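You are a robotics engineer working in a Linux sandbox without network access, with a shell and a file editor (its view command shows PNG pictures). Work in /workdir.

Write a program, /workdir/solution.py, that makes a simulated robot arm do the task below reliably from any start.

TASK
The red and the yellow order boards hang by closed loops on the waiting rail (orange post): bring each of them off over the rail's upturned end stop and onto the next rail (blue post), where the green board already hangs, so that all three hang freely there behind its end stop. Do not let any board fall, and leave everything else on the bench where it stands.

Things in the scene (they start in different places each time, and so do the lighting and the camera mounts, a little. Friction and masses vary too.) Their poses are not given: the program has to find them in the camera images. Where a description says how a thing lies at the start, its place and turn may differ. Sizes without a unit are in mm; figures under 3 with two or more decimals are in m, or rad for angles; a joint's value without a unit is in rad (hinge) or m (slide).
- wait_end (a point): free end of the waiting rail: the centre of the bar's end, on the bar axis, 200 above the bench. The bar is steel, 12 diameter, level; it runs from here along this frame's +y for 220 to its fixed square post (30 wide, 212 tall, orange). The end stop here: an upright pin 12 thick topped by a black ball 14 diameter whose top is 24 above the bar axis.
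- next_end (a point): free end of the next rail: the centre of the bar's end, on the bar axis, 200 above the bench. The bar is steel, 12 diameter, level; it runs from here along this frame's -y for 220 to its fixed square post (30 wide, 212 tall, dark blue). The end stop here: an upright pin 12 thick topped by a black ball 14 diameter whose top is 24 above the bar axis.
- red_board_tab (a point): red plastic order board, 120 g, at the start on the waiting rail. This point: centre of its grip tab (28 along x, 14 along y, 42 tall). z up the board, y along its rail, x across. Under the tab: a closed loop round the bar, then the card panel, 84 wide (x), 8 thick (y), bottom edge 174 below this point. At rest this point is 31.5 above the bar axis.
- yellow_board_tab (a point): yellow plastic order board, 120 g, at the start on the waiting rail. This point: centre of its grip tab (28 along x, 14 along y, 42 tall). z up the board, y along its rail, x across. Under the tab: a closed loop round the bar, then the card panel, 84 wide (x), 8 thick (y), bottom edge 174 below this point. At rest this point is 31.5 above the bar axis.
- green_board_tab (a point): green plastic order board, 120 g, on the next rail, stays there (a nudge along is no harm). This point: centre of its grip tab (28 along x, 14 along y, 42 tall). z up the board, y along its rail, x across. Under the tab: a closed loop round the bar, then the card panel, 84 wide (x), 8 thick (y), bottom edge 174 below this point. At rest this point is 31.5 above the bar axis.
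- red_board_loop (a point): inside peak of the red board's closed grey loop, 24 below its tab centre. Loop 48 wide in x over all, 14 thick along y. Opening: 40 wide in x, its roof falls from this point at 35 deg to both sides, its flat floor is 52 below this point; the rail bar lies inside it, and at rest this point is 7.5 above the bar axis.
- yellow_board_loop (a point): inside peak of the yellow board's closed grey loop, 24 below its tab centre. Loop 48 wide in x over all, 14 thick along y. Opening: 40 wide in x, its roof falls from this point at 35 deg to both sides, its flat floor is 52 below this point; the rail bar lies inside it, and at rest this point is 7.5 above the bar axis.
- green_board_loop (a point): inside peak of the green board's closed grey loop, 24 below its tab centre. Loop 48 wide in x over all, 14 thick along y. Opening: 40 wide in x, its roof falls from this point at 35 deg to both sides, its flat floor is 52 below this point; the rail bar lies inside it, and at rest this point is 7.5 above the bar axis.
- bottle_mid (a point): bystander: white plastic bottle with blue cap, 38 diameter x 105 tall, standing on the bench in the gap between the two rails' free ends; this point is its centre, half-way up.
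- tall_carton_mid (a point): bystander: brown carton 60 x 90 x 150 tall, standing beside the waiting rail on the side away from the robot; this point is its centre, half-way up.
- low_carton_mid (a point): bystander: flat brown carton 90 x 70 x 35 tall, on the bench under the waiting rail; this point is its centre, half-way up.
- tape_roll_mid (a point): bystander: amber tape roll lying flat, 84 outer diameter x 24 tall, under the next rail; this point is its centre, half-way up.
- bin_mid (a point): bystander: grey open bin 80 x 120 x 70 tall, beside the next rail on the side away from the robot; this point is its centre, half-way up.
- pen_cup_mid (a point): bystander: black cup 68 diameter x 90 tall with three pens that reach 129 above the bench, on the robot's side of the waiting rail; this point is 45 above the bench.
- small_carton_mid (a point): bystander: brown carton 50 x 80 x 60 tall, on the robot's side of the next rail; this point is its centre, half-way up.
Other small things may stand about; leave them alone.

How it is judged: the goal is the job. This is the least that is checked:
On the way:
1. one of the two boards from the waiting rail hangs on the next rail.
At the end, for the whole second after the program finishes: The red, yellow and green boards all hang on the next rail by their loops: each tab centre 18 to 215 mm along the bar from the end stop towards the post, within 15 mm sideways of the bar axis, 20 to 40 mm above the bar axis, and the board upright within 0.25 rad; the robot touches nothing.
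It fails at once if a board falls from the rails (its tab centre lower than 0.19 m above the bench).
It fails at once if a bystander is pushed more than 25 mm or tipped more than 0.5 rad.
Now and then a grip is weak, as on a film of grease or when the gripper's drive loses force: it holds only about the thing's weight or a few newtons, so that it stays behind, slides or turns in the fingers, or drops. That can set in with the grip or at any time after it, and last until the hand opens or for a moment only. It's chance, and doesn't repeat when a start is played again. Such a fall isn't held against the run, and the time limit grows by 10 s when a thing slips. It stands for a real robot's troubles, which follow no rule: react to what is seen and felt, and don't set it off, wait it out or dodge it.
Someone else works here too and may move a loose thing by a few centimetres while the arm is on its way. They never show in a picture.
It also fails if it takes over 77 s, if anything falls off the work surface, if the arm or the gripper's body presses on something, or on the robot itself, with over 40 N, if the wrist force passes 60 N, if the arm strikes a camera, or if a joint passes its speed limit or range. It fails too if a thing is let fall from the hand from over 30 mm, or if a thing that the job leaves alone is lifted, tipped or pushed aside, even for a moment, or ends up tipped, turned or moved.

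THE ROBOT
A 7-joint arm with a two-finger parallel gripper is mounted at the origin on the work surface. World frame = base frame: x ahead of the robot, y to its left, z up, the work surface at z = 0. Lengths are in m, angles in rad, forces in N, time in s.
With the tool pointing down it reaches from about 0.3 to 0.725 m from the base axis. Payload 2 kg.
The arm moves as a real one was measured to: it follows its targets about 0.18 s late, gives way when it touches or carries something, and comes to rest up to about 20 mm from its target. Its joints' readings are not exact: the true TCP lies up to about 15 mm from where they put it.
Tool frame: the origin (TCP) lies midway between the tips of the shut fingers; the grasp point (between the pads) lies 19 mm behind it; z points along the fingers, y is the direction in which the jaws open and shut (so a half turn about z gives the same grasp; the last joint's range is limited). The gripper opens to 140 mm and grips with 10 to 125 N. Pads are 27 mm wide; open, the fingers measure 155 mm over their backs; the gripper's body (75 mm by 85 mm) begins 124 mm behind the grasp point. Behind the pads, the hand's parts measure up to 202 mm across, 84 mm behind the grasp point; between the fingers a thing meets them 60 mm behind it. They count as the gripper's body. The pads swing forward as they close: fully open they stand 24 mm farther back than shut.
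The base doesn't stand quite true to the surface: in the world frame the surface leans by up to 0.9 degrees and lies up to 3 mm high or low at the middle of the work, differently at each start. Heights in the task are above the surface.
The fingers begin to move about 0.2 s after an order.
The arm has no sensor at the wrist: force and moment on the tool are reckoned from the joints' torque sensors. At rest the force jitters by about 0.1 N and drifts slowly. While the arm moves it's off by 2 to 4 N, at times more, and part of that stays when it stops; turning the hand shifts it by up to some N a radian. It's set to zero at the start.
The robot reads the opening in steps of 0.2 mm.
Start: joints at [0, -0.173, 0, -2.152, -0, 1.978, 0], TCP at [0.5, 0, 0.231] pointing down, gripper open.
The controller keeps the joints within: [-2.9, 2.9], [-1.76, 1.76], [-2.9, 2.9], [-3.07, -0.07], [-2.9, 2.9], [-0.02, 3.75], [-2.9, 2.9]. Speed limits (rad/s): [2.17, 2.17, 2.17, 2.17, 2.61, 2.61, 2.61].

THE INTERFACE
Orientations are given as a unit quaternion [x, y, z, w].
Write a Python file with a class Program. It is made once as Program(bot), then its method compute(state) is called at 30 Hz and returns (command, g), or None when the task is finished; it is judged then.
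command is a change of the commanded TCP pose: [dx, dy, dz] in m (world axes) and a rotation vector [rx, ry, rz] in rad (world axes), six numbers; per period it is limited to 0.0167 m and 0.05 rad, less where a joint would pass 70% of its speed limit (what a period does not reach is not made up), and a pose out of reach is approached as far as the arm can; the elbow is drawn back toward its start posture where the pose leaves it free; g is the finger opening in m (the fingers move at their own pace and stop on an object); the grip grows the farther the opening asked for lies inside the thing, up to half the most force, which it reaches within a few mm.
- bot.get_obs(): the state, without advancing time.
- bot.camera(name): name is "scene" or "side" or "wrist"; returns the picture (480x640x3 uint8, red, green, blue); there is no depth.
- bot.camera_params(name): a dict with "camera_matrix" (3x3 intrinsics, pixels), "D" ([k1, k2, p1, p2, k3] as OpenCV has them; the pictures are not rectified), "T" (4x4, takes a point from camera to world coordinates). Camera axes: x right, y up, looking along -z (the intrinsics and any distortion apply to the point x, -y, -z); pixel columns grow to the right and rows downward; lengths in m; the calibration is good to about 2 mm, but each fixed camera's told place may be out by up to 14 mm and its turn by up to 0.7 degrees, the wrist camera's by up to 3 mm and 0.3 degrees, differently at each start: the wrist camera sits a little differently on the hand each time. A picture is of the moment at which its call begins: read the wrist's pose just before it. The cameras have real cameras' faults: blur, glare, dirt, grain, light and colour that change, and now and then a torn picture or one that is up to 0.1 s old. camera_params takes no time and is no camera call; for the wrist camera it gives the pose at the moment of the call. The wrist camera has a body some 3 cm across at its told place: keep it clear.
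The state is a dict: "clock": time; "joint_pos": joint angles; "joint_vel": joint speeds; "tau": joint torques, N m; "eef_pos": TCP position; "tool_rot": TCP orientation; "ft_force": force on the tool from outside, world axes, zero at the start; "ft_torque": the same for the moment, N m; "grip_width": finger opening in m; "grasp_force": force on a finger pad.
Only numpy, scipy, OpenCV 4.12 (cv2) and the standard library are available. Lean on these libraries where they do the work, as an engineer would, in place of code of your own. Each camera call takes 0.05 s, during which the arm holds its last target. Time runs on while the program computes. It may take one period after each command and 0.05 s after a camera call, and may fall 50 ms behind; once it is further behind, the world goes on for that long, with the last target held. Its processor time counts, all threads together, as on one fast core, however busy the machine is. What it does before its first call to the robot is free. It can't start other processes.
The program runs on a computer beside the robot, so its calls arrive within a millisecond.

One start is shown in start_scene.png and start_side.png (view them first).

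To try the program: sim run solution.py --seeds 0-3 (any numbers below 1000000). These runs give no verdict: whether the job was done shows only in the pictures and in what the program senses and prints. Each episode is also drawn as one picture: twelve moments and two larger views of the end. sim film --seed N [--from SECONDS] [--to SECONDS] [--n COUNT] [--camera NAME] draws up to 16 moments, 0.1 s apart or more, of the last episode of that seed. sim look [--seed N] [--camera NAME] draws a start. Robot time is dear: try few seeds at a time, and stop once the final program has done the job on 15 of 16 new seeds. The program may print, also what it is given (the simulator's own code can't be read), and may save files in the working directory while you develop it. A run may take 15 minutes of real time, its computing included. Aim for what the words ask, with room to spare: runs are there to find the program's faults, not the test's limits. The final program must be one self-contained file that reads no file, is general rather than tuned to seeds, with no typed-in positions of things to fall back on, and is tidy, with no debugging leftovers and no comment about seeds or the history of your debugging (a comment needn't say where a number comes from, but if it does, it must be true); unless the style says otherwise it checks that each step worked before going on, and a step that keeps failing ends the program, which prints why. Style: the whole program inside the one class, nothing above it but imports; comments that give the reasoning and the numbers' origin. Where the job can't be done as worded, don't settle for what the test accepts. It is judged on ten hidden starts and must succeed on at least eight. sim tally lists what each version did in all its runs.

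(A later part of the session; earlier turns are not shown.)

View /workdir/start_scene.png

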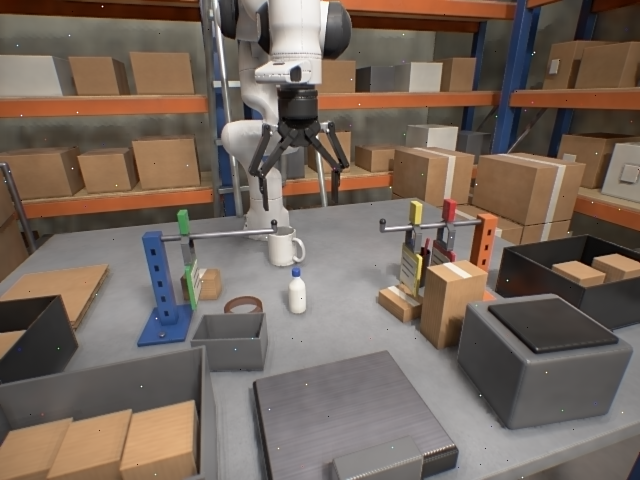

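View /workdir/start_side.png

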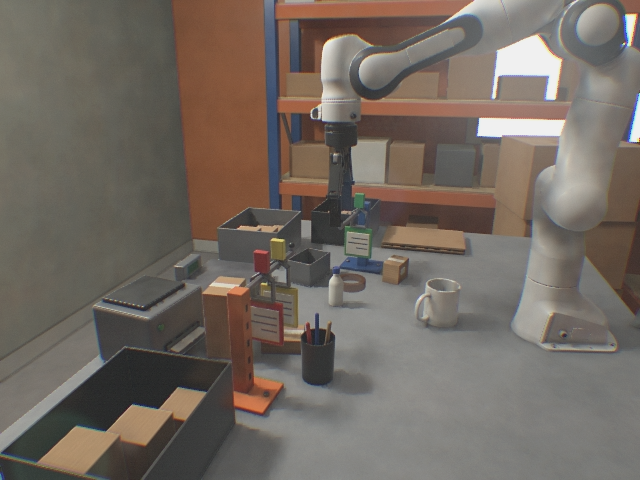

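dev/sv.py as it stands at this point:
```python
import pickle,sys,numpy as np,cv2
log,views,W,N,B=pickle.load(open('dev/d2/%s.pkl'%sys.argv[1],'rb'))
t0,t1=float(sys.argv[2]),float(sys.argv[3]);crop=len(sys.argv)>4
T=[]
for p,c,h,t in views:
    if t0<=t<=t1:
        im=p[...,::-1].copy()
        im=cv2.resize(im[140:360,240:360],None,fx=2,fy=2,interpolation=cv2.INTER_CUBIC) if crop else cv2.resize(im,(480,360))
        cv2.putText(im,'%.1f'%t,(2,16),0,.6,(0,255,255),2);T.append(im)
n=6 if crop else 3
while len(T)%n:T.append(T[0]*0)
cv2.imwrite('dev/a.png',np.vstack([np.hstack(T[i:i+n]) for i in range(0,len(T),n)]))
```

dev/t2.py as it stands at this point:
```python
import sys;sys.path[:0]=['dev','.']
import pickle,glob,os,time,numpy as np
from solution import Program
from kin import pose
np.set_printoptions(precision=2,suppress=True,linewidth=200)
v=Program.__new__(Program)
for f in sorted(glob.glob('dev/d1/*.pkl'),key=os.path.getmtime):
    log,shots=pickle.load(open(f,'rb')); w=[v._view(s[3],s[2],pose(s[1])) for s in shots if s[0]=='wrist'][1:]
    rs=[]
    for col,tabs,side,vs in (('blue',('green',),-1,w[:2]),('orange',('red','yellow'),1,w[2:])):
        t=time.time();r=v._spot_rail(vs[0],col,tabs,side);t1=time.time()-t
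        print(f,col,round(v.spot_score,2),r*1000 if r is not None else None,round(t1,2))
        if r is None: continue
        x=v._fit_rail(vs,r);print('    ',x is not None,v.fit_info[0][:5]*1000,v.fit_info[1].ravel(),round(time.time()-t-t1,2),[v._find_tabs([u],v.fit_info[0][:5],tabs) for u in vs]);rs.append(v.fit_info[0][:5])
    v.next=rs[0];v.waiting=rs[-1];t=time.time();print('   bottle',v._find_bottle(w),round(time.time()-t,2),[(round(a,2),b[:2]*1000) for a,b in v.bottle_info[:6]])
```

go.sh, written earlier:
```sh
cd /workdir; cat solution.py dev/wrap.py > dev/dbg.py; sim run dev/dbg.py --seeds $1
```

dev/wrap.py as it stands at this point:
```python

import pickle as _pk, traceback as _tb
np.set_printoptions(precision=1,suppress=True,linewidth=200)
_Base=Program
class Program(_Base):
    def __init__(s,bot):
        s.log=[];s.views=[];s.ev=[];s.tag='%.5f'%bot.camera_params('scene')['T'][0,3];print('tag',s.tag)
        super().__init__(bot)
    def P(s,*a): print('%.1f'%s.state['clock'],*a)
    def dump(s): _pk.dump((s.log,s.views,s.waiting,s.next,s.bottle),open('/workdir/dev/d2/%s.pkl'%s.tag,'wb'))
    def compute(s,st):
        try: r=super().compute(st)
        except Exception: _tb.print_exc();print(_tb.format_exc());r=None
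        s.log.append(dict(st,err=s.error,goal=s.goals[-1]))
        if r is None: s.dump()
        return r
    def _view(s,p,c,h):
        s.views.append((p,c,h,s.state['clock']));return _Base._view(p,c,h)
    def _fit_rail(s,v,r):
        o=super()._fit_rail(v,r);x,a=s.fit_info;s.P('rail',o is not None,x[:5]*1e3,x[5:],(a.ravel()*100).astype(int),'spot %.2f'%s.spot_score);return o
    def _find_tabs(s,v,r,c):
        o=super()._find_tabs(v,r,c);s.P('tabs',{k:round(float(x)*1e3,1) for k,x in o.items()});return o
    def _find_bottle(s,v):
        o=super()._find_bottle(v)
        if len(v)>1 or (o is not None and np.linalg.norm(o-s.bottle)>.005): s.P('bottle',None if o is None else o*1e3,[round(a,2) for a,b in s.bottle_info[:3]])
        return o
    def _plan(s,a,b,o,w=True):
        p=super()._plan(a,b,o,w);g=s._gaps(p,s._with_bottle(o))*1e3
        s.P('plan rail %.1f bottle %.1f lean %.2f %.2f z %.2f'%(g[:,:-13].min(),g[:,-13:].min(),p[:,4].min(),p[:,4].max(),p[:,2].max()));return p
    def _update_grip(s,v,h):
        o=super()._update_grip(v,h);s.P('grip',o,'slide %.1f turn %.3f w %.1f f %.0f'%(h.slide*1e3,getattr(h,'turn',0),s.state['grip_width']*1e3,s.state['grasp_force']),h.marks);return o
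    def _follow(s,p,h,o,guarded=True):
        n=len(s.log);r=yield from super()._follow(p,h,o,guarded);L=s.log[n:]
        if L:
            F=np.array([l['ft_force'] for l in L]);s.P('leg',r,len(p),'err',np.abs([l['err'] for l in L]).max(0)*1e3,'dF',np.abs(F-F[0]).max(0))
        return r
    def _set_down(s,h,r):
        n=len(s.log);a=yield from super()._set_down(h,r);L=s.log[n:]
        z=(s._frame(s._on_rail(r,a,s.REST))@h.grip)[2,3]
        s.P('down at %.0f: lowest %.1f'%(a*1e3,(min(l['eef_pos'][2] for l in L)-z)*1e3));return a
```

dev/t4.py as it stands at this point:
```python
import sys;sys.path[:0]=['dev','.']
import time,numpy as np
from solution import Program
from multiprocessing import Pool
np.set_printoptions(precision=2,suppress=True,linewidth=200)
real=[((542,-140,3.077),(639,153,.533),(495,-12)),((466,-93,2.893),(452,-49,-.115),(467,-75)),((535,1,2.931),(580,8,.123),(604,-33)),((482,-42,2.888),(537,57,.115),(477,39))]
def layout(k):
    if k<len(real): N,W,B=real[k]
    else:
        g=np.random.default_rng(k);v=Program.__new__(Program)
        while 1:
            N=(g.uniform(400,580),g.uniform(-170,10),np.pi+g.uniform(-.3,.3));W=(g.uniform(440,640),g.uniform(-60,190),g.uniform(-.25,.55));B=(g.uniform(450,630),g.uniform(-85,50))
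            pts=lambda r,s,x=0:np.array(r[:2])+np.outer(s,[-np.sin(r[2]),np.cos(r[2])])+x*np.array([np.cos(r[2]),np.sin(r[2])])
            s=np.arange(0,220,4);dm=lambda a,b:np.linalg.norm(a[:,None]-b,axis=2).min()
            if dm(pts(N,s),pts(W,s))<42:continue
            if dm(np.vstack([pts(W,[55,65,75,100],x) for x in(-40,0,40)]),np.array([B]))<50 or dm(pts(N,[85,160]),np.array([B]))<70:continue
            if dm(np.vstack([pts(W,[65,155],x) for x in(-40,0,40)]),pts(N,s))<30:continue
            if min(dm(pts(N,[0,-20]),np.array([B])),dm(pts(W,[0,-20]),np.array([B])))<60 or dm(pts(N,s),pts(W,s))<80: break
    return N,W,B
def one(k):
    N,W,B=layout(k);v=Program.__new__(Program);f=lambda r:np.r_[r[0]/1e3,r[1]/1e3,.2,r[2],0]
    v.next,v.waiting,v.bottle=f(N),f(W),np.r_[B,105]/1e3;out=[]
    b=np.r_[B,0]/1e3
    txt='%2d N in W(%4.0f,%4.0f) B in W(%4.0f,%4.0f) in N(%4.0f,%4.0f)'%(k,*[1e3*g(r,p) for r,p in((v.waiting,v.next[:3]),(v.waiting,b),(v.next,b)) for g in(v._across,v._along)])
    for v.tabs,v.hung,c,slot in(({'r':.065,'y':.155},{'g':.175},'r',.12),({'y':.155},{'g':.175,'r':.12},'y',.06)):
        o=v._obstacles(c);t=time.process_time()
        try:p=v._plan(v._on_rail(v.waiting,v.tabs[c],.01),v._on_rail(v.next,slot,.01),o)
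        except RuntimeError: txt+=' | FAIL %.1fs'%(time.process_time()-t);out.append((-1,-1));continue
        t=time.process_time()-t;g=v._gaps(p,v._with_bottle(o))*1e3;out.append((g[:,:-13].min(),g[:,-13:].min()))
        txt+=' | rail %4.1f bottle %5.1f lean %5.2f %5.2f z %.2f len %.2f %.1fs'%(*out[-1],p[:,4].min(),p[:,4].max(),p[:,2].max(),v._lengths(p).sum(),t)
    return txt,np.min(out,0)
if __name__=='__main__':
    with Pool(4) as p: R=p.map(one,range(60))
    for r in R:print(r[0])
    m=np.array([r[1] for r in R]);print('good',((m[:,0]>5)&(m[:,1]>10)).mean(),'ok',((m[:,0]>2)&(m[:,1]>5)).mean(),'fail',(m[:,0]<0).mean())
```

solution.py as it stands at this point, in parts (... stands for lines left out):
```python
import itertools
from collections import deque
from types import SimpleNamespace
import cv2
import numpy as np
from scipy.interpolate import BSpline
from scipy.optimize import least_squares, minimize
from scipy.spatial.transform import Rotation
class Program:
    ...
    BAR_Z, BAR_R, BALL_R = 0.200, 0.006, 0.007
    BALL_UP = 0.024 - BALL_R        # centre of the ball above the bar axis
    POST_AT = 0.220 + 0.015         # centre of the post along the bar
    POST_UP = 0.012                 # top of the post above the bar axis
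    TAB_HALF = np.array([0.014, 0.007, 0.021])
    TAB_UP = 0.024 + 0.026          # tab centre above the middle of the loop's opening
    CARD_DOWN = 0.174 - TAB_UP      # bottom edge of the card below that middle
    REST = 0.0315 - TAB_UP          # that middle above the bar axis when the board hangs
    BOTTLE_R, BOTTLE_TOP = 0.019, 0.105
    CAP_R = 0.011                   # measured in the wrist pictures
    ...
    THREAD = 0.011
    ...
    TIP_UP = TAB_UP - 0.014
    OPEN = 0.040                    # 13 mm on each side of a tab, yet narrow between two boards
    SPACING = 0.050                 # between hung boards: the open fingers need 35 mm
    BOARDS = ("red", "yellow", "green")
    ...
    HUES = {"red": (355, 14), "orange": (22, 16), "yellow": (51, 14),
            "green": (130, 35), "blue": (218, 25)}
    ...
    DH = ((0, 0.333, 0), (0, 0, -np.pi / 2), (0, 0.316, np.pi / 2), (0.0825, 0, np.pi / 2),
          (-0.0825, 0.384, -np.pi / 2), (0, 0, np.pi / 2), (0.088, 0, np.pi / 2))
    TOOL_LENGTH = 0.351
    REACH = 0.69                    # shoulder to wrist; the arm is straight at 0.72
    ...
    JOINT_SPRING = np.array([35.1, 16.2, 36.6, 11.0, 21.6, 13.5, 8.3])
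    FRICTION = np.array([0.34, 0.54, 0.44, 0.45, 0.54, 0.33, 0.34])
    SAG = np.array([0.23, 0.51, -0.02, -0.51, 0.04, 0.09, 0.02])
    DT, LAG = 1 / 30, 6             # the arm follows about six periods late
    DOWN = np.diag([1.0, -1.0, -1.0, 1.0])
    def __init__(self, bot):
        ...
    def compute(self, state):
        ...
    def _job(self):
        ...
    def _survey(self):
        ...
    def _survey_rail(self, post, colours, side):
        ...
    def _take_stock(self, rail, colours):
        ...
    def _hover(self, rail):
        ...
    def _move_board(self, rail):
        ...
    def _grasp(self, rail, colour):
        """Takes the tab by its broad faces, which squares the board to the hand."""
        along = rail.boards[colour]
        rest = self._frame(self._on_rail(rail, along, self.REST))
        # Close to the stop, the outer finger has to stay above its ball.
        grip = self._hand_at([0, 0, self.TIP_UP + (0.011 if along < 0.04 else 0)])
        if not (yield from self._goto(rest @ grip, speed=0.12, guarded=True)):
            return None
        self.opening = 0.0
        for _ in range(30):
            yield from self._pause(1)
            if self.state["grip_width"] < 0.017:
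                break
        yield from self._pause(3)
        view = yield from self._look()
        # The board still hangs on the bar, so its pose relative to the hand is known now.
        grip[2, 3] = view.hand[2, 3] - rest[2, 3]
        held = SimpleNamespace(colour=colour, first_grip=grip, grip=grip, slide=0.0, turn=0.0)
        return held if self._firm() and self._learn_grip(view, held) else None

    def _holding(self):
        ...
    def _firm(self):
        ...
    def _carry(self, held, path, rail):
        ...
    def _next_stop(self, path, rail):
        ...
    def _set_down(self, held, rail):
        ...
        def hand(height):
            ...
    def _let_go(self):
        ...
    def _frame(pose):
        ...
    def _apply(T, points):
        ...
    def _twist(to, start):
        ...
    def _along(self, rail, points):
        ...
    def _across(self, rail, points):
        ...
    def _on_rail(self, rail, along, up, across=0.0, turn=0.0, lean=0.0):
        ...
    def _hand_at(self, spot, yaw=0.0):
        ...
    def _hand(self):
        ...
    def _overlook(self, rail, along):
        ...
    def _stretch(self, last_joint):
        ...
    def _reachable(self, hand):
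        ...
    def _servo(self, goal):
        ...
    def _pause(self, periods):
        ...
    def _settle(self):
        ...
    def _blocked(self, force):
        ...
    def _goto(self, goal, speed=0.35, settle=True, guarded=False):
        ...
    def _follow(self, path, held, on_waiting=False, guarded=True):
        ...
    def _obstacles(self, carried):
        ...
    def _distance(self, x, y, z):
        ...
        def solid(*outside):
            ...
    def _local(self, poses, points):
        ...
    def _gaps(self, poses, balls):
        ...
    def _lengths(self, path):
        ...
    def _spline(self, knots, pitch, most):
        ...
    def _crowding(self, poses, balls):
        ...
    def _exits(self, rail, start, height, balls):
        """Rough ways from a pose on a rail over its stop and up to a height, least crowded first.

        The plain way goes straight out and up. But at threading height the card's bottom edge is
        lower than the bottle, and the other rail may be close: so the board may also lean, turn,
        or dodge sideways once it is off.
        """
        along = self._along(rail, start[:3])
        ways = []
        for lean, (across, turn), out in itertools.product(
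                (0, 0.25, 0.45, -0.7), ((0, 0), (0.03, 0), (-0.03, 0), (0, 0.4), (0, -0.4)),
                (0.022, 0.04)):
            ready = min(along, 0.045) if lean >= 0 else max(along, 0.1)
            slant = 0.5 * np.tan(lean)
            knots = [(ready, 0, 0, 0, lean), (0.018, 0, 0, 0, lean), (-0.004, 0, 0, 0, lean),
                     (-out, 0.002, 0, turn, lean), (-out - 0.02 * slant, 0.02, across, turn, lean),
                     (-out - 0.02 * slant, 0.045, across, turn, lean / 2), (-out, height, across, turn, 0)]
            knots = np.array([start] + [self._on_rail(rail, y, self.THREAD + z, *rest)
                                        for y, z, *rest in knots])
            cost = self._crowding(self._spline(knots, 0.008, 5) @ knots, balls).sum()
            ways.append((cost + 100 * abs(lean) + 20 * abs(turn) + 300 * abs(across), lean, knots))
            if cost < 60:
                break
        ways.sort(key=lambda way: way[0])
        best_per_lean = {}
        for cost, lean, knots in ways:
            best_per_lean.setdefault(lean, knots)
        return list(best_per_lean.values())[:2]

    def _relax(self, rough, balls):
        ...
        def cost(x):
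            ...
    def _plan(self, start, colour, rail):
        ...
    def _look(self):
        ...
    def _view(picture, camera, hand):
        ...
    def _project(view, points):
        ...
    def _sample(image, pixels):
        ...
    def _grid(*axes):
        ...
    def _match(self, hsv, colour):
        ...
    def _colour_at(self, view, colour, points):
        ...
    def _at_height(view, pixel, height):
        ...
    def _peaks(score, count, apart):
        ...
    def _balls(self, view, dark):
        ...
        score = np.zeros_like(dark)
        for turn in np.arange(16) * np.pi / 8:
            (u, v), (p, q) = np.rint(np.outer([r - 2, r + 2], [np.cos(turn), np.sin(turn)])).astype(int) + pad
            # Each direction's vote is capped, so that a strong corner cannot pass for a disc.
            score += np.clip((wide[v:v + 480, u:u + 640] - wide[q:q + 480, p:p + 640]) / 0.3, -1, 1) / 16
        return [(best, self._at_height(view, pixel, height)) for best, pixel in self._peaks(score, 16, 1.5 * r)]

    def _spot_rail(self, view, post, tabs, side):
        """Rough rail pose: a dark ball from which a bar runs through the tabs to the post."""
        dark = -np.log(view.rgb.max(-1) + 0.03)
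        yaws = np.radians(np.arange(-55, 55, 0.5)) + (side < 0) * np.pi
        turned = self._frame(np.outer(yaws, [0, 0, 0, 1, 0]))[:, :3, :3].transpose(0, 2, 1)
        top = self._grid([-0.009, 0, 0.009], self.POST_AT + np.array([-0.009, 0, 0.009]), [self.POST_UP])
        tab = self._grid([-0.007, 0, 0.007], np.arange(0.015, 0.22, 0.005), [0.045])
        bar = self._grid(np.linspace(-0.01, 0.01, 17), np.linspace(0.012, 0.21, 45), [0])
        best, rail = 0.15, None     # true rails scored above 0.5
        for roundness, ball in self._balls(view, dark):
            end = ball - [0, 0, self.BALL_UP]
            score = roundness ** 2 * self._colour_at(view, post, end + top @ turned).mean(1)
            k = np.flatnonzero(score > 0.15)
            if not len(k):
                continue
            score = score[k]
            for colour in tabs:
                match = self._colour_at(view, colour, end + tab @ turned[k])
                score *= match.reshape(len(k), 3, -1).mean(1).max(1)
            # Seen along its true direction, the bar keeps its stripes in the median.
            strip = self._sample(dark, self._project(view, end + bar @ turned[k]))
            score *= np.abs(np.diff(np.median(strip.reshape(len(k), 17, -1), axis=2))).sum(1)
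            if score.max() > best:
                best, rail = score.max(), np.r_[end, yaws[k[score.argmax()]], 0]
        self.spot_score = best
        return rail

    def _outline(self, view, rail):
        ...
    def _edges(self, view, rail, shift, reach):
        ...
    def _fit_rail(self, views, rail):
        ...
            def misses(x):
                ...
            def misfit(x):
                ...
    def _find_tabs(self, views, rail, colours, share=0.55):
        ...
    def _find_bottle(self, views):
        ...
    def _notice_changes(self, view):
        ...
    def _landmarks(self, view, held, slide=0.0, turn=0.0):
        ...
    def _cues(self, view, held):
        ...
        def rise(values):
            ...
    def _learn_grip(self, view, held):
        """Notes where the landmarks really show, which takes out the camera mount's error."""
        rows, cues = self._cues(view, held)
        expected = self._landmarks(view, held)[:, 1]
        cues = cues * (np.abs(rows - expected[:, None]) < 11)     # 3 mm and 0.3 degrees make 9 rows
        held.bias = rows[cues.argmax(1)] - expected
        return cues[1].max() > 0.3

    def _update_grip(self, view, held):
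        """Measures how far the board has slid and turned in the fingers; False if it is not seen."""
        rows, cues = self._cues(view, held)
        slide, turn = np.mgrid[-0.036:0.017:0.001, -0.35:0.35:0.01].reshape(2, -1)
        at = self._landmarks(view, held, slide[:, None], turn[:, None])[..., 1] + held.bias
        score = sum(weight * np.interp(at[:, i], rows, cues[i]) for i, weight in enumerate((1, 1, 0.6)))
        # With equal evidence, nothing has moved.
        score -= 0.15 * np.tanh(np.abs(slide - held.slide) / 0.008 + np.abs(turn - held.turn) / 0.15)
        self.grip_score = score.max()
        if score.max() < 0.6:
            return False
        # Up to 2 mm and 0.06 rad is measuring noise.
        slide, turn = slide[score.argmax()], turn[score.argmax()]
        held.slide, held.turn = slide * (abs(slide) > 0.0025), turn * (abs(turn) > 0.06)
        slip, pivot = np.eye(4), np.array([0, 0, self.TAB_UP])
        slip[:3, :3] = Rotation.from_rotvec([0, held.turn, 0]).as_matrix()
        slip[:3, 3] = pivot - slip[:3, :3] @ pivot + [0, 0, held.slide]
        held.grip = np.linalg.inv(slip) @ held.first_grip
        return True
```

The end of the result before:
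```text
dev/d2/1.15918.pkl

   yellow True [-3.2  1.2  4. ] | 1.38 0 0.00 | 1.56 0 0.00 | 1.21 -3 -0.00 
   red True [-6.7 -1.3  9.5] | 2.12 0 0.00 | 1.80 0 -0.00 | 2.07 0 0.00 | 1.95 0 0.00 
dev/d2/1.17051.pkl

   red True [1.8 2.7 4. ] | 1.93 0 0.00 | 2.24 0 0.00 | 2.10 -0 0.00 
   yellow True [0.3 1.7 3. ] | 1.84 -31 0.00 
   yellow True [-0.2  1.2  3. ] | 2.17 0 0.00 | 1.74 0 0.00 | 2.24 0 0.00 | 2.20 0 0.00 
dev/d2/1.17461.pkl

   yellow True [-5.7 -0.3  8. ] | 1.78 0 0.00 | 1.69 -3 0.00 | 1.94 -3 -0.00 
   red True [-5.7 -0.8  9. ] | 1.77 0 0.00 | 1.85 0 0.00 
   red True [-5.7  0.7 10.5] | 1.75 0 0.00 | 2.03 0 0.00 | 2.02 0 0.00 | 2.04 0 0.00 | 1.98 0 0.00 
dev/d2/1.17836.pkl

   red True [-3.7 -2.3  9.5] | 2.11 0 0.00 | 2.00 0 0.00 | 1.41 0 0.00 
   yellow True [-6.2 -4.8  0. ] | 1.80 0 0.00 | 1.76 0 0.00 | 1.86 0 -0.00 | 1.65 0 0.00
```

```bash
cd /workdir && python3 - <<'E'
s=open('dev/wrap.py').read()
i=s.index('    def _find_tabs')
s=s[:i]+'''    def _find_tabs(s,v,r,c,*a):
        o=super()._find_tabs(v,r,c,*a)
        if not a: s.P('tabs',{k:round(float(x)*1e3,1) for k,x in o.items()})
        return o
    def _notice_changes(s,v):
        o=super()._notice_changes(v)
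        if o: s.P('CHANGE',s.bottle*1e3,s.next.boards)
        return o
    def _find_bottle(s,v):
        o=super()._find_bottle(v)
        if len(v)>1: s.P('bottle',None if o is None else o*1e3,[round(a,2) for a,b in s.bottle_info[:3]])
        return o
    def gaps(s,p,c):
        b=s._obstacles(c);g=s._gaps(p,b)*1e3
        return 'rail %.1f bottle %.1f flank %.0f'%(g[:,b[:,5]==1].min(),g[:,b[:,5]>1].min(),g[:,b[:,5]<1].min())
    def _plan(s,a,c,r):
        p=super()._plan(a,c,r)
        s.P('plan',s.gaps(p,c),'lean %.2f %.2f z %.2f'%(p[:,4].min(),p[:,4].max(),p[:,2].max()));return p
    def _update_grip(s,v,h):
        o=super()._update_grip(v,h)
        if not o or h.slide or h.turn or s.grip_score<1.2 or not s._firm(): s.P('grip',o,'%.2f slide %.1f turn %.3f w %.1f f %.0f'%(s.grip_score,h.slide*1e3,h.turn,s.state['grip_width']*1e3,s.state['grasp_force']))
        return o
    def _follow(s,p,h,*a,**k):
        n=len(s.log);r=yield from super()._follow(p,h,*a,**k);L=s.log[n:]
        if L:
            T=np.tile(np.eye(4),(len(L),1,1));T[:,:3,:3]=Rotation.from_quat([l['tool_rot'] for l in L]).as_matrix();T[:,:3,3]=[l['eef_pos'] for l in L];T=T@np.linalg.inv(h.grip)
            q=np.c_[T[:,:3,3],Rotation.from_matrix(T[:,:3,:3]).as_euler('ZXY')[:,:2]]
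            F=np.array([l['ft_force'] for l in L]);s.P('leg',r,s.gaps(q,h.colour),'err',np.abs([l['err'] for l in L]).max(0)[:3]*1e3,'dF',np.abs(F-F[0]).max(0))
        return r
    def _set_down(s,h,r):
        n=len(s.log);o=yield from super()._set_down(h,r);L=s.log[n:]
        if o:
            a=r.boards[h.colour];z=(s._frame(s._on_rail(r,a,s.REST))@h.grip)[2,3]
            s.P('down at %.0f: lowest %.1f'%(a*1e3,(min(l['eef_pos'][2] for l in L)-z)*1e3))
        return o
'''
s=s.replace("s.waiting,s.next,s.bottle)","s.waiting,s.next,s.bottle)")
open('dev/wrap.py','w').write(s)
s=open('dev/t4.py').read()
s=s.replace('from solution','from types import SimpleNamespace as NS\nfrom solution').replace('v.next,v.waiting,v.bottle=f(N),f(W)','v.next,v.waiting,v.bottle=NS(pose=f(N)),NS(pose=f(W))').replace('v.next[:3]','v.next.pose[:3]').replace('for v.tabs,v.hung,','for v.waiting.boards,v.next.boards,').replace('v._plan(v._on_rail(v.waiting,v.tabs[c],.01),v._on_rail(v.next,slot,.01),o)','v._plan(v._on_rail(v.waiting,v.waiting.boards[c],.011),c,v.waiting)').replace('v._with_bottle(o)','o').replace('g[:,:-13].min(),g[:,-13:].min()','g[:,19:].min(),g[:,:13].min()')
open('dev/t4.py','w').write(s)
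E
OMP_NUM_THREADS=1 python3 dev/t4.py | grep -E "FAIL|good|^46|^59"; bash dev/go.sh 2-3; bash dev/go.sh 5-6
```

```text
 5 N in W( -58, -56) B in W( -83, -57) in N(  20,  15) | FAIL 0.4s | rail  3.2 bottle  12.3 lean -0.65  0.01 z 0.28 len 0.58 0.4s
21 N in W( -10,-179) B in W( -27,-179) in N(  15,   7) | FAIL 0.3s | rail  3.7 bottle  12.4 lean -0.61  0.01 z 0.28 len 0.63 0.6s
32 N in W(  89,-211) B in W( 105,-220) in N( -14,  13) | FAIL 0.3s | rail  3.2 bottle  11.7 lean -0.66  0.01 z 0.28 len 0.69 0.4s
46 N in W( -75,  55) B in W(-104,  33) in N(  31,  20) | rail  5.0 bottle   8.4 lean -0.03  0.65 z 0.37 len 0.78 0.5s | rail  2.2 bottle  12.0 lean -0.63  0.02 z 0.37 len 0.82 0.5s
59 N in W(-156,  56) B in W(   7, -40) in N(-179,  61) | rail  6.4 bottle  12.8 lean -0.13  0.27 z 0.37 len 0.80 0.2s | rail  6.4 bottle  12.7 lean -0.12  0.27 z 0.37 len 0.83 0.1s
good 0.7 ok 0.95 fail 0.05
seed 2: ran (56.2 s, 0.6 s of it while the program computed)
  peaks (forces smoothed over 0.04 s; joint_speed as a share of its limit): {'wrist_N': 4.45, 'joint_speed': 0.53}
  printed:
    tag 1.17461
    5.5 rail True [ 465.9  -95.8  199.7 2897.3   13.8] [ 0.7 -0.2 -0.9  0.3  0.5  0. ] [ 83  95 100  66 100 100] spot 0.85
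    5.5 tabs {'green': 175.5}
    10.8 rail True [ 453.8  -50.9  206.4 -113.   -12.7] [ 1.2 -0.4  0.3  0.7 -1.2 -0.3] [91 58 75 95 83 75] spot 0.42
    10.8 tabs {'red': 153.7, 'yellow': 68.3}
    10.8 bottle [468.1 -76.9 108. ] [0.83, 0.79, 0.74]
    12.4 tabs {'red': 155.4, 'yellow': 68.7}
    12.4 plan rail 4.9 bottle 11.2 flank 35 lean -0.39 0.31 z 0.29
    12.7 tabs {'yellow': 68.7}
    21.3 leg (147, None) rail 5.7 bottle 8.0 flank 34 err [2.8 2.8 2.9] dF [2.7 3.  3.2]
    27.8 leg (168, None) rail 3.3 bottle 10.4 flank 83 err [3.2 2.6 4. ] dF [2.2 3.  4. ]
    30.0 down at 120: lowest 1.8
    33.2 tabs {'red': 153.1}
    33.2 plan rail 4.9 bottle 11.3 flank 30 lean -0.40 0.31 z 0.29
    33.7 tabs {'red': 153.1}
    39.6 leg (34, None) rail 9.7 bottle 67.5 flank 29 err [1.2 1.9 1.3] dF [2.2 2.4 2.3]
    44.3 leg (139, None) rail 5.5 bottle 8.8 flank 35 err [2.7 2.1 2.8] dF [3.6 2.9 3. ]
    50.0 leg (153, None) rail 3.4 bottle 10.3 flank 83 err [3.2 2.7 3.7] dF [2.3 4.5 2.1]
    52.1 down at 60: lowest 1.1
    54.8 tabs {'red': 61.3, 'yellow': 123.4, 'green': 175.1}
    All three boards hang on the next rail: red at 61 mm, yellow at 123 mm, green at 175 mm
seed 3: ran (66.33 s, 0.59 s of it while the program computed)
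  peaks (forces smoothed over 0.04 s; joint_speed as a share of its limit): {'wrist_N': 4.66, 'joint_speed': 0.46}
  printed:
    tag 1.17089
    6.0 rail True [ 410.5 -166.7  198.2 2952.    19.7] [ 0.9  0.2 -0.3  0.1 -0.5 -0.1] [100  91 100  83  91 100] spot 1.48
    6.0 tabs {'green': 167.6}
    11.7 rail True [482.6 190.4 204.7 375.8 -17.5] [-1.9  2.2  1.7 -0.9  0.4 -0.4] [100  50  95  79  95  87] spot 1.79
    11.7 tabs {'red': 152.5, 'yellow': 58.1}
    11.7 bottle [623.  -15.2 106.5] [0.88, 0.73, 0.6]
    13.3 tabs {'red': 153.0, 'yellow': 58.9}
    13.3 plan rail 8.1 bottle 121.3 flank 38 lean -0.00 0.00 z 0.28
    13.6 tabs {'yellow': 59.0}
    17.1 grip True 1.23 slide -29.0 turn 0.000 w 13.5 f 8
    The grip on the yellow board is weak: setting it back.
    18.5 down at 59: lowest -0.2
    20.1 tabs {'red': 152.8, 'yellow': 57.2}
    20.1 plan rail 8.2 bottle 121.3 flank 39 lean -0.00 0.00 z 0.28
    20.3 tabs {'yellow': 57.4}
    28.2 leg (276, None) rail 7.5 bottle 120.6 flank 39 err [6.4 4.4 3.1] dF [3.3 2.8 3.1]
    32.6 leg (149, None) rail 6.5 bottle 170.2 flank 298 err [2.2 2.6 3.7] dF [2.7 2.8 3.3]
    34.9 down at 118: lowest -0.5
    39.1 tabs {'red': 152.3}
    39.1 plan rail 8.2 bottle 121.3 flank 30 lean -0.02 0.01 z 0.28
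    39.5 tabs {'red': 152.8}
    42.9 grip True 1.97 slide -28.0 turn 0.000 w 13.5 f 8
    The grip on the red board is weak: setting it back.
    44.4 down at 153: lowest -2.5
    46.1 tabs {'red': 150.7}
    46.1 plan rail 8.3 bottle 121.3 flank 30 lean -0.01 0.00 z 0.28
    46.3 tabs {'red': 150.6}
    52.2 leg (31, None) rail 9.3 bottle 268.7 flank 29 err [1.1 0.7 1.2] dF [3.  3.6 2.7]
    56.6 leg (277, None) rail 8.0 bottle 120.6 flank 43 err [6.  4.7 3.2] dF [2.5 3.8 2.2]
    60.0 leg (131, None) rail 6.5 bottle 169.8 flank 298 err [2.4 2.3 3.8] dF [2.4 2.8 2.5]
    62.2 down at 60: lowest -0.6
    64.8 tabs {'red': 63.0, 'yellow': 121.6, 'green': 168.2}
    All three boards hang on the next rail: red at 63 mm, yellow at 122 mm, green at 168 mm
seed 2 drawn, picture: /workdir/pics/film_16_2.png
seed 3 drawn, picture: /workdir/pics/film_16_3.png
2 run
seed 5: ran (52.22 s, 0.63 s of it while the program computed)
  peaks (forces smoothed over 0.04 s; joint_speed as a share of its limit): {'wrist_N': 5.1, 'joint_speed': 0.46}
  printed:
    tag 1.16932
    6.6 rail True [ 481.7  -43.5  199.2 2887.5    9.5] [-2.5 -0.5  0.1  0.2  1.7 -0.2] [100  95  95  87 100  91] spot 1.25
    6.6 tabs {'green': 167.7}
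    11.5 rail True [538.1  56.3 206.1 113.5  -9.1] [-0.8  0.7  1.1 -0.6 -0.5  0.1] [100 100 100  70 100  87] spot 1.00
    11.5 tabs {'red': 165.6, 'yellow': 77.9}
    11.5 bottle [476.7  40.4 107.6] [0.93, 0.91, 0.84]
    13.1 tabs {'red': 165.5, 'yellow': 78.0}
    13.1 plan rail 6.0 bottle 12.2 flank 32 lean -0.00 0.26 z 0.29
    13.5 tabs {'yellow': 78.1}
    21.7 leg (173, None) rail 5.2 bottle 11.9 flank 31 err [8.9 3.2 2.7] dF [5.8 3.2 3.4]
    26.0 leg (125, None) rail 7.6 bottle 16.6 flank 96 err [2.5 3.3 5.2] dF [1.9 2.2 3.8]
    28.2 down at 118: lowest 0.8
    31.6 tabs {'red': 165.4}
    31.6 plan rail 6.0 bottle 12.2 flank 30 lean -0.00 0.26 z 0.29
    32.1 tabs {'red': 164.9}
    38.6 leg (37, None) rail 8.9 bottle 57.1 flank 29 err [1.3 0.8 1.3] dF [1.8 3.2 3.2]
    42.7 leg (163, None) rail 4.7 bottle 11.6 flank 34 err [8.7 2.9 2.7] dF [3.2 4.3 3.5]
    45.8 leg (108, None) rail 7.7 bottle 16.8 flank 97 err [2.4 3.1 5.1] dF [1.6 4.  3.2]
    48.1 down at 60: lowest 0.0
    50.8 tabs {'red': 62.3, 'yellow': 120.9, 'green': 167.1}
    All three boards hang on the next rail: red at 62 mm, yellow at 121 mm, green at 167 mm
seed 6: ran (54.02 s, 0.35 s of it while the program computed)
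  peaks (forces smoothed over 0.04 s; joint_speed as a share of its limit): {'wrist_N': 3.48, 'joint_speed': 0.46}
  printed:
    tag 1.16751
    5.4 rail True [ 538.2  -88.9  209.8 3104.8    7.6] [-1.8 -0.3  0.6 -0.2  0.7  0.4] [100  95  87  66  91 100] spot 0.67
    5.4 tabs {'green': 179.7}
    14.1 rail True [ 589.8  133.6  210.7 -167.4  -15. ] [-3.5  1.5  1.5 -1.1  0.8 -0.5] [100  70  66  75  91  95] spot 0.88
    14.1 tabs {'red': 63.1, 'yellow': 161.5}
    14.1 bottle [524.4   9.  115.3] [0.91, 0.87, 0.84]
    15.7 tabs {'red': 64.4, 'yellow': 162.7}
    15.7 plan rail 8.1 bottle 34.6 flank 36 lean -0.00 0.00 z 0.29
    16.0 tabs {'red': 64.4}
    23.5 leg (205, None) rail 7.9 bottle 54.0 flank 35 err [5.1 3.4 3.7] dF [3.5 3.5 2.8]
    27.7 leg (126, None) rail 6.9 bottle 32.5 flank 250 err [2.1 3.6 3. ] dF [2.6 2.7 2.5]
    30.0 down at 120: lowest -1.9
    34.2 tabs {'yellow': 160.7}
    34.2 plan rail 8.3 bottle 34.6 flank 30 lean -0.01 0.01 z 0.29
    34.5 tabs {'yellow': 160.9}
    40.6 leg (34, None) rail 9.5 bottle 158.2 flank 28 err [2.8 1.7 1.4] dF [2.1 2.5 3.1]
    44.5 leg (205, None) rail 7.4 bottle 53.9 flank 44 err [5.  3.7 3.4] dF [1.9 2.7 2.8]
    47.6 leg (107, None) rail 7.1 bottle 32.3 flank 249 err [2.1 3.7 3. ] dF [2.5 2.4 3.8]
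    50.0 down at 60: lowest -3.3
    52.6 tabs {'red': 123.1, 'yellow': 60.9, 'green': 181.6}
    All three boards hang on the next rail: red at 123 mm, yellow at 61 mm, green at 182 mm
seed 5 drawn, picture: /workdir/pics/film_18_5.png
seed 6 drawn, picture: /workdir/pics/film_18_6.png
2 run
```

```bash
cd /workdir && python3 dev/sv.py 1.16751 0 14.5; cat > dev/t7.py <<'E'
import sys;sys.path[:0]=['dev','.']
import pickle,glob,os,time,numpy as np,cv2
from types import SimpleNamespace
from solution import Program
np.set_printoptions(precision=1,suppress=True,linewidth=200)
v=Program.__new__(Program)
for f in sorted(glob.glob('dev/d2/*.pkl')):
    log,views,W,N,B=pickle.load(open(f,'rb'));held=None;ck=np.array([l['clock'] for l in log]);print(f,end=' ')
    if not hasattr(W,'pose'):W=SimpleNamespace(pose=W)
    for p,c,h,t in views:
        l=log[np.abs(ck-t).argmin()]
        if l['grip_width']>.02: held=None;continue
        if held is None:
            vi=v._view(p,c,h);held=1;a=v._along(W,h[:3,3])
            o=v._find_tabs([vi],W,('red','yellow'),.3);col=min(o,key=lambda k:abs(o[k]-a))
            # column of the tab's near face and of the card's top edge
            out=[]
            for pts in ([-.014,0,.040],[-.036,0,-.030]):
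                ys=np.arange(-.014,.0141,.00025);P=np.array(pts)+ys[:,None]*[0,1,0]
                m=v._colour_at(vi,col,v._apply(h@np.linalg.inv(v._hand_at([0,0,v.TIP_UP])),P)[None])[0];out.append(1e3*(m@ys)/m.sum())
            print('| %.1f'%((o[col]-a)*1e3),np.array(out),end=' ')
    print()
E
python3 dev/t7.py
```

View /workdir/dev/a.png

```text
dev/d2/1.15918.pkl | -0.8 [ 0.3 -0.7] | -0.6 [0.7 0.3] 
dev/d2/1.16751.pkl | -1.3 [1.1 1.1] | -1.1 [0.2 1.1] 
dev/d2/1.16932.pkl | -1.7 [0.6 1.5] | -1.2 [1.3 1.2] 
dev/d2/1.17051.pkl | -4.2 [-1.3 -1.1] | -4.1 [-2.  -2.3] | -4.1 [-1.6 -1.1] 
dev/d2/1.17089.pkl | -2.6 [-1.  -0.2] | -2.4 [0.2 0.3] | -1.8 [-0.6 -0.4] | -1.8 [-0.2 -0.1] 
dev/d2/1.17461.pkl | -1.0 [1.  1.1] | -0.7 [1.2 1.5] 
dev/d2/1.17836.pkl | -2.3 [0.2 0.9] | -2.3 [-1.1 -0.3]
```

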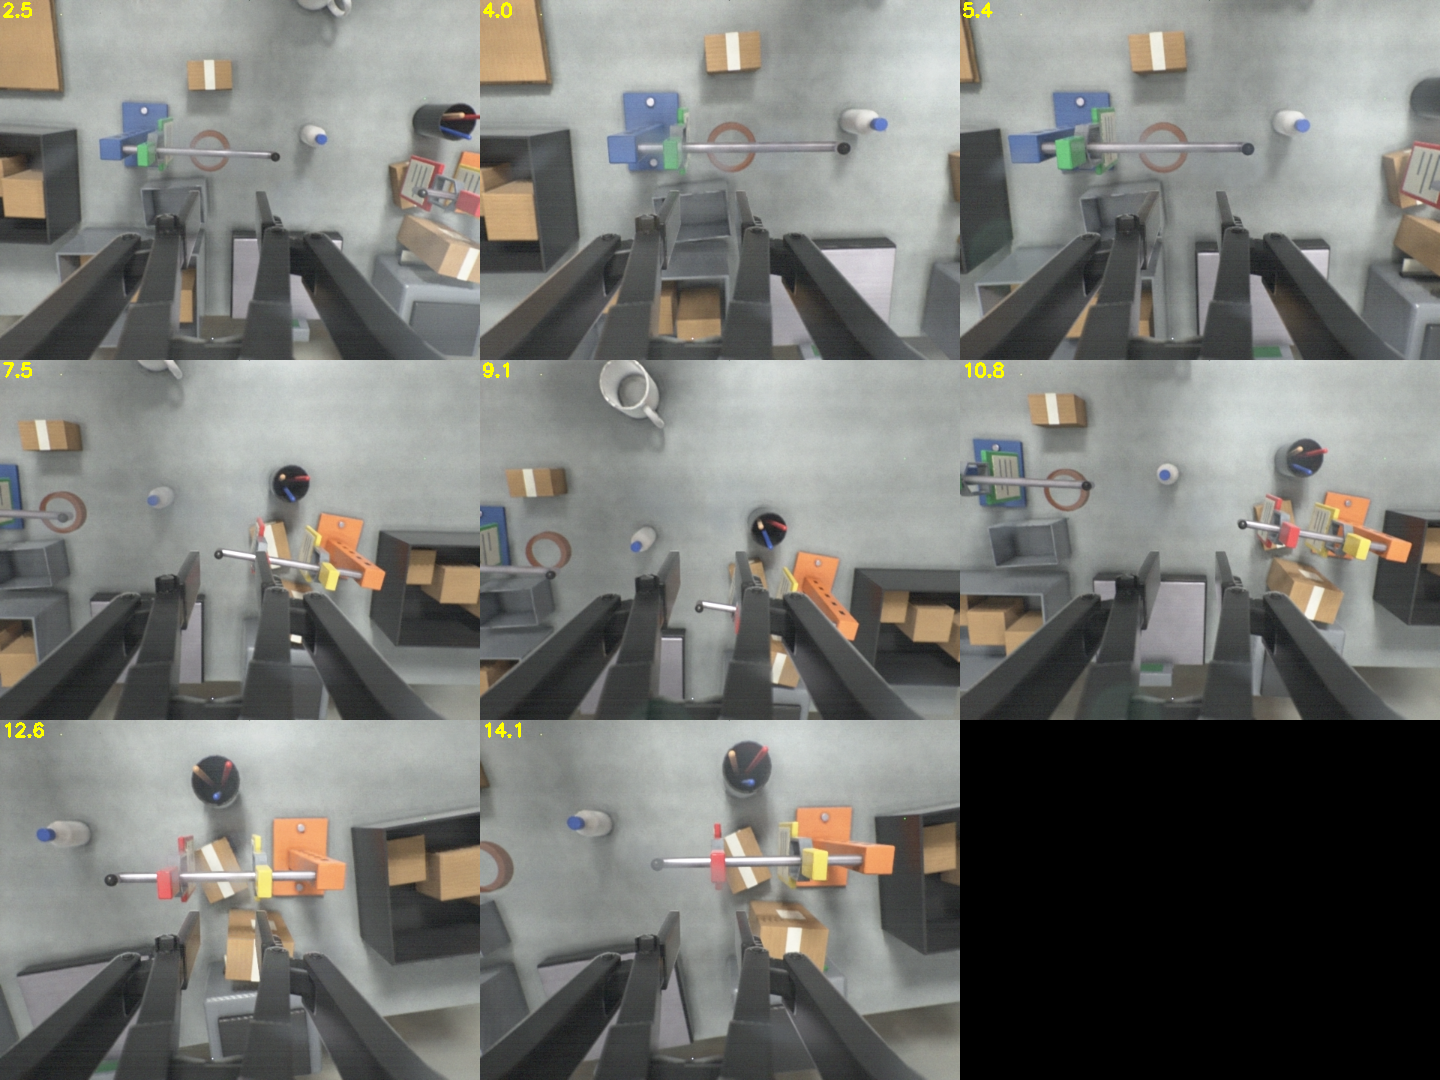

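```bash
cd /workdir && python3 - <<'E'
s=open('solution.py').read()
s=s.replace('''            for colour in tabs:
                match = self._colour_at(view, colour, end + tab @ turned[k])
                score *= match.reshape(len(k), 3, -1).mean(1).max(1)
''','''            # One tab is enough: a fingertip may hide the other.
            match = np.max([self._colour_at(view, c, end + tab @ turned[k]) for c in colours], axis=0)
            score *= match.reshape(len(k), 3, -1).mean(1).max(1)
''').replace('def _spot_rail(self, view, post, tabs, side)','def _spot_rail(self, view, post, colours, side)')
s=s.replace('(0, 0.25, 0.45, -0.7)','(0, 0.25, 0.45, 0.65, -0.7)')
s=s.replace('''        return cues[1].max() > 0.3
''','''        held.clarity = cues.max(1).sum()
''').replace('''        return held if self._firm() and self._learn_grip(view, held) else None
''','''        self._learn_grip(view, held)
        return held if self._firm() else None
''').replace('if score.max() < 0.6:','if score.max() < 0.25 * held.clarity:')
open('solution.py','w').write(s)
E
sed -i 's/range(60)/range(160)/' dev/t4.py; OMP_NUM_THREADS=1 python3 dev/t4.py > dev/t4.out; tail -1 dev/t4.out; grep -E "FAIL|rail +[012]\.|bottle +[0-8]\." dev/t4.out;  OMP_NUM_THREADS=1 python3 dev/t2.py 2>&1 | grep pkl | head -3
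```

```text
good 0.74375 ok 0.975 fail 0.0
 5 N in W( -58, -56) B in W( -83, -57) in N(  20,  15) | rail  2.3 bottle  12.4 lean -0.73  0.00 z 0.28 len 0.55 0.5s | rail  2.0 bottle  12.5 lean -0.72  0.00 z 0.28 len 0.60 0.5s
 8 N in W(  96, -90) B in W( 108, -94) in N( -11,   6) | rail  2.7 bottle  12.4 lean -0.69  0.24 z 0.28 len 0.60 0.5s | rail  3.6 bottle  11.8 lean -0.64  0.01 z 0.28 len 0.61 0.4s
21 N in W( -10,-179) B in W( -27,-179) in N(  15,   7) | rail  2.5 bottle  12.6 lean -0.69  0.00 z 0.28 len 0.58 0.4s | rail  1.9 bottle  12.3 lean -0.69  0.00 z 0.28 len 0.63 0.5s
32 N in W(  89,-211) B in W( 105,-220) in N( -14,  13) | rail  1.6 bottle  12.1 lean -0.73  0.00 z 0.28 len 0.64 0.5s | rail  1.8 bottle  12.2 lean -0.73  0.00 z 0.28 len 0.69 0.5s
46 N in W( -75,  55) B in W(-104,  33) in N(  31,  20) | rail  5.0 bottle   8.4 lean -0.03  0.65 z 0.37 len 0.78 0.7s | rail  2.2 bottle  12.0 lean -0.63  0.02 z 0.37 len 0.82 0.5s
58 N in W( -15,-181) B in W( -13,-187) in N(  -2,   6) | rail  2.5 bottle  12.7 lean -0.69  0.24 z 0.28 len 0.60 0.6s | rail  3.7 bottle  12.5 lean -0.66  0.00 z 0.28 len 0.62 0.5s
113 N in W( -48,-165) B in W( -51,-177) in N(   2,  12) | rail  2.2 bottle  12.5 lean -0.73  0.00 z 0.28 len 0.58 0.6s | rail  2.4 bottle  12.5 lean -0.73  0.00 z 0.28 len 0.63 0.6s
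129 N in W( -76, -98) B in W(-101,-107) in N(  23,  12) | rail  1.9 bottle  12.4 lean -0.72  0.00 z 0.28 len 0.56 0.5s | rail  2.7 bottle  12.7 lean -0.73  0.24 z 0.28 len 0.63 0.5s
145 N in W( -79,   4) B in W( -79,  -6) in N(  -4,   9) | rail  2.2 bottle  11.8 lean -0.66  0.00 z 0.37 len 0.73 0.4s | rail  2.6 bottle  12.4 lean -0.71  0.00 z 0.37 len 0.78 0.6s
dev/d1/1.17051.pkl blue 0.99 [ 542.81 -140.03  200.   3080.51    0.  ] 0.06
```

```bash
cd /workdir && cat > dev/injA.py <<'E'

_W=Program
class Program(_W):
    # stale beliefs; then a greasy grip just before the waiting rail's stop
    weak=False;fired=False
    def _survey(s):
        yield from super()._survey()
        c=min(s.waiting.boards,key=s.waiting.boards.get);s.waiting.boards[c]+=.027;s.bottle=s.bottle+[.03,0,0];s.next.boards['green']+=.025
    def compute(s,st):
        if s.weak: st=dict(st,grasp_force=60.)
        r=super().compute(st)
        if r is None: return r
        if not s.fired and r[1]==0 and st['eef_pos'][2]>s.waiting.pose[2]+.04 and s._along(s.waiting,st['eef_pos'])<.04: s.fired=s.weak=True;s.P('INJECT')
        if r[1]>0: s.weak=False
        return r[0],(.0143 if s.weak else r[1])
E
cat > dev/injB.py <<'E'

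_W=Program
class Program(_W):
    # wrong height of the next rail; then the board is lost just behind the next rail's stop
    weak=False;fired=False
    def _survey(s):
        yield from super()._survey()
        s.next.pose[2]-=.014
    def _set_down(s,h,r):
        return (yield from super()._set_down(h,r))
    def compute(s,st):
        r=super().compute(st)
        if r is None: return r
        if not s.fired and r[1]==0 and st['eef_pos'][2]<s.next.pose[2]+.075 and .012<s._along(s.next,st['eef_pos'])<.04: s.fired=s.weak=True;s.P('INJECT');s.next.pose[2]+=.014
        if r[1]>0: s.weak=False
        return r[0],(.03 if s.weak else r[1])
E
for k in A B; do cat solution.py dev/wrap.py dev/inj$k.py > dev/dbg$k.py; done; sim run dev/dbgA.py --seeds 7; sim run dev/dbgB.py --seeds 4
```

```text
seed 7: ran (64.25 s, 0.48 s of it while the program computed)
  peaks (forces smoothed over 0.04 s; joint_speed as a share of its limit): {'wrist_N': 7.15, 'joint_speed': 0.46}
  printed:
    tag 1.14814
    5.6 rail True [ 463.1 -141.8  202.2 3284.8   16.2] [-0.7 -0.1  0.2 -0.2  0.3  0.4] [100 100  87  79  95  79] spot 1.37
    5.6 tabs {'green': 168.6}
    11.1 rail True [555.2 104.9 210.8 266.9 -13.7] [-2.3  1.3  1.3 -0.3  0.6 -0.2] [100 100  95 100 100 100] spot 1.56
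    11.1 tabs {'red': 65.4, 'yellow': 146.1}
    11.1 bottle [469.   18.8 111.5] [0.93, 0.91, 0.89]
    12.7 CHANGE [468.8  21.9 111.5] {'green': np.float64(0.19359606882347566)}
    12.7 tabs {'red': 66.5}
    13.8 tabs {'red': 66.3, 'yellow': 143.9}
    13.8 plan rail 8.2 bottle 45.9 flank 35 lean -0.00 0.00 z 0.29
    14.1 tabs {'red': 66.4}
    18.4 INJECT
    19.2 leg (43, 'caught') rail 8.8 bottle 70.1 flank 35 err [1.5 7.2 1.5] dF [2.5 4.7 2.3]
    21.0 leg (43, None) rail 7.9 bottle 66.1 flank 36 err [2.2 9.7 2.3] dF [2.4 9.9 7.5]
    The red board caught on something and was drawn back.
    21.1 grip True 1.17 slide -29.0 turn -0.100 w 14.4 f 10
    The grip on the red board is weak: setting it back.
    23.6 down at 67: lowest 4.1
    25.6 tabs {'red': 69.2}
    25.6 plan rail 8.1 bottle 45.9 flank 34 lean -0.01 0.01 z 0.29
    25.9 tabs {'red': 69.6}
    33.7 leg (221, None) rail 7.5 bottle 44.7 flank 34 err [6.2 3.1 4.1] dF [2.7 2.6 2.9]
    38.1 leg (146, None) rail 7.1 bottle 92.0 flank 214 err [2.5 2.7 2.9] dF [3.1 3.3 2.8]
    40.3 down at 120: lowest -0.3
    44.3 tabs {'yellow': 147.7}
    44.3 plan rail 8.2 bottle 45.9 flank 30 lean -0.00 0.00 z 0.29
    44.6 tabs {'yellow': 147.3}
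    50.5 leg (30, None) rail 9.6 bottle 102.1 flank 29 err [1.3 1.3 1.3] dF [3.2 2.9 3.7]
    50.6 grip True 1.08 slide 0.0 turn -0.000 w 12.1 f 62
    54.6 leg (218, None) rail 8.4 bottle 44.4 flank 43 err [5.9 3.1 4. ] dF [3.2 2.7 4.2]
    58.0 leg (125, None) rail 7.2 bottle 92.2 flank 215 err [2.7 2.9 2.9] dF [2.5 2.7 4.7]
    60.3 down at 60: lowest -0.5
    62.8 tabs {'red': 124.5, 'yellow': 63.7, 'green': 168.9}
    All three boards hang on the next rail: red at 125 mm, yellow at 64 mm, green at 169 mm
seed 7 drawn, picture: /workdir/pics/film_19_7.png
1 run
seed 4: ran (39.43 s, 0.33 s of it while the program computed)
  peaks (forces smoothed over 0.04 s; joint_speed as a share of its limit): {'wrist_N': 10.91, 'joint_speed': 0.5}
  printed:
    tag 1.17836
    5.4 rail True [ 463.8  -57.7  203.3 2962.5   25.7] [-0.4 -0.1 -0.5 -0.   0.9  0.1] [100  91 100  79  95  91] spot 1.82
    5.4 tabs {'green': 181.4}
    10.8 rail True [532.4 143.4 205.   41.5 -11. ] [-1.9  1.5  0.8 -0.8  0.8 -0.3] [100 100 100  54 100 100] spot 0.87
    10.8 tabs {'red': 68.2, 'yellow': 159.6}
    10.8 bottle [543.8 -32.9 109.2] [0.9, 0.87, 0.83]
    12.4 CHANGE [546.4 -36.5 102.2] {'green': np.float64(0.18142630755400138)}
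    12.4 tabs {'red': 68.4, 'yellow': 160.2}
    12.4 plan rail 8.2 bottle 16.5 flank 35 lean -0.01 0.01 z 0.28
    12.7 tabs {'red': 68.7}
    20.0 leg (168, None) rail 8.1 bottle 65.0 flank 35 err [4.5 2.5 2.5] dF [4.4 3.2 3.5]
    22.2 leg (103, 'caught') rail 10.2 bottle 17.0 flank 168 err [2.1 6.8 2.1] dF [3.  6.5 3.3]
    24.5 leg (103, None) rail 5.1 bottle 16.8 flank 169 err [ 2.8 11.2  6.4] dF [ 5.4 10.4  8.3]
    The red board caught on something and was drawn back.
    24.5 grip True 2.12 slide 4.0 turn 0.000 w 12.3 f 62
    26.9 leg (103, 'caught') rail 9.5 bottle 16.8 flank 170 err [3.  5.8 2.4] dF [1.9 7.6 4. ]
    29.2 leg (103, None) rail 6.1 bottle 16.7 flank 169 err [2.7 7.8 5.5] dF [ 3.5 11.2  6.9]
    The red board caught on something and was drawn back.
    29.2 grip True 2.09 slide 9.0 turn 0.000 w 12.3 f 62
    31.4 leg (103, 'caught') rail 9.6 bottle 16.6 flank 171 err [4.2 5.9 2.3] dF [2.1 8.1 3.7]
    33.6 leg (103, None) rail 6.1 bottle 16.5 flank 169 err [2.6 7.5 5.4] dF [ 4.3 10.3  6.4]
    The red board caught on something and was drawn back.
    33.7 grip True 2.11 slide 14.0 turn 0.000 w 12.3 f 62
    35.9 leg (103, 'caught') rail 9.6 bottle 16.6 flank 171 err [4.2 5.9 2.3] dF [2.  8.6 2.5]
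    38.1 leg (103, None) rail 6.1 bottle 16.6 flank 169 err [2.6 7.5 5.4] dF [ 2.8 10.4  7.1]
    Stopped at 38.1 s: the red board keeps catching on an end stop
seed 4 drawn, picture: /workdir/pics/film_20_4.png
1 run
```

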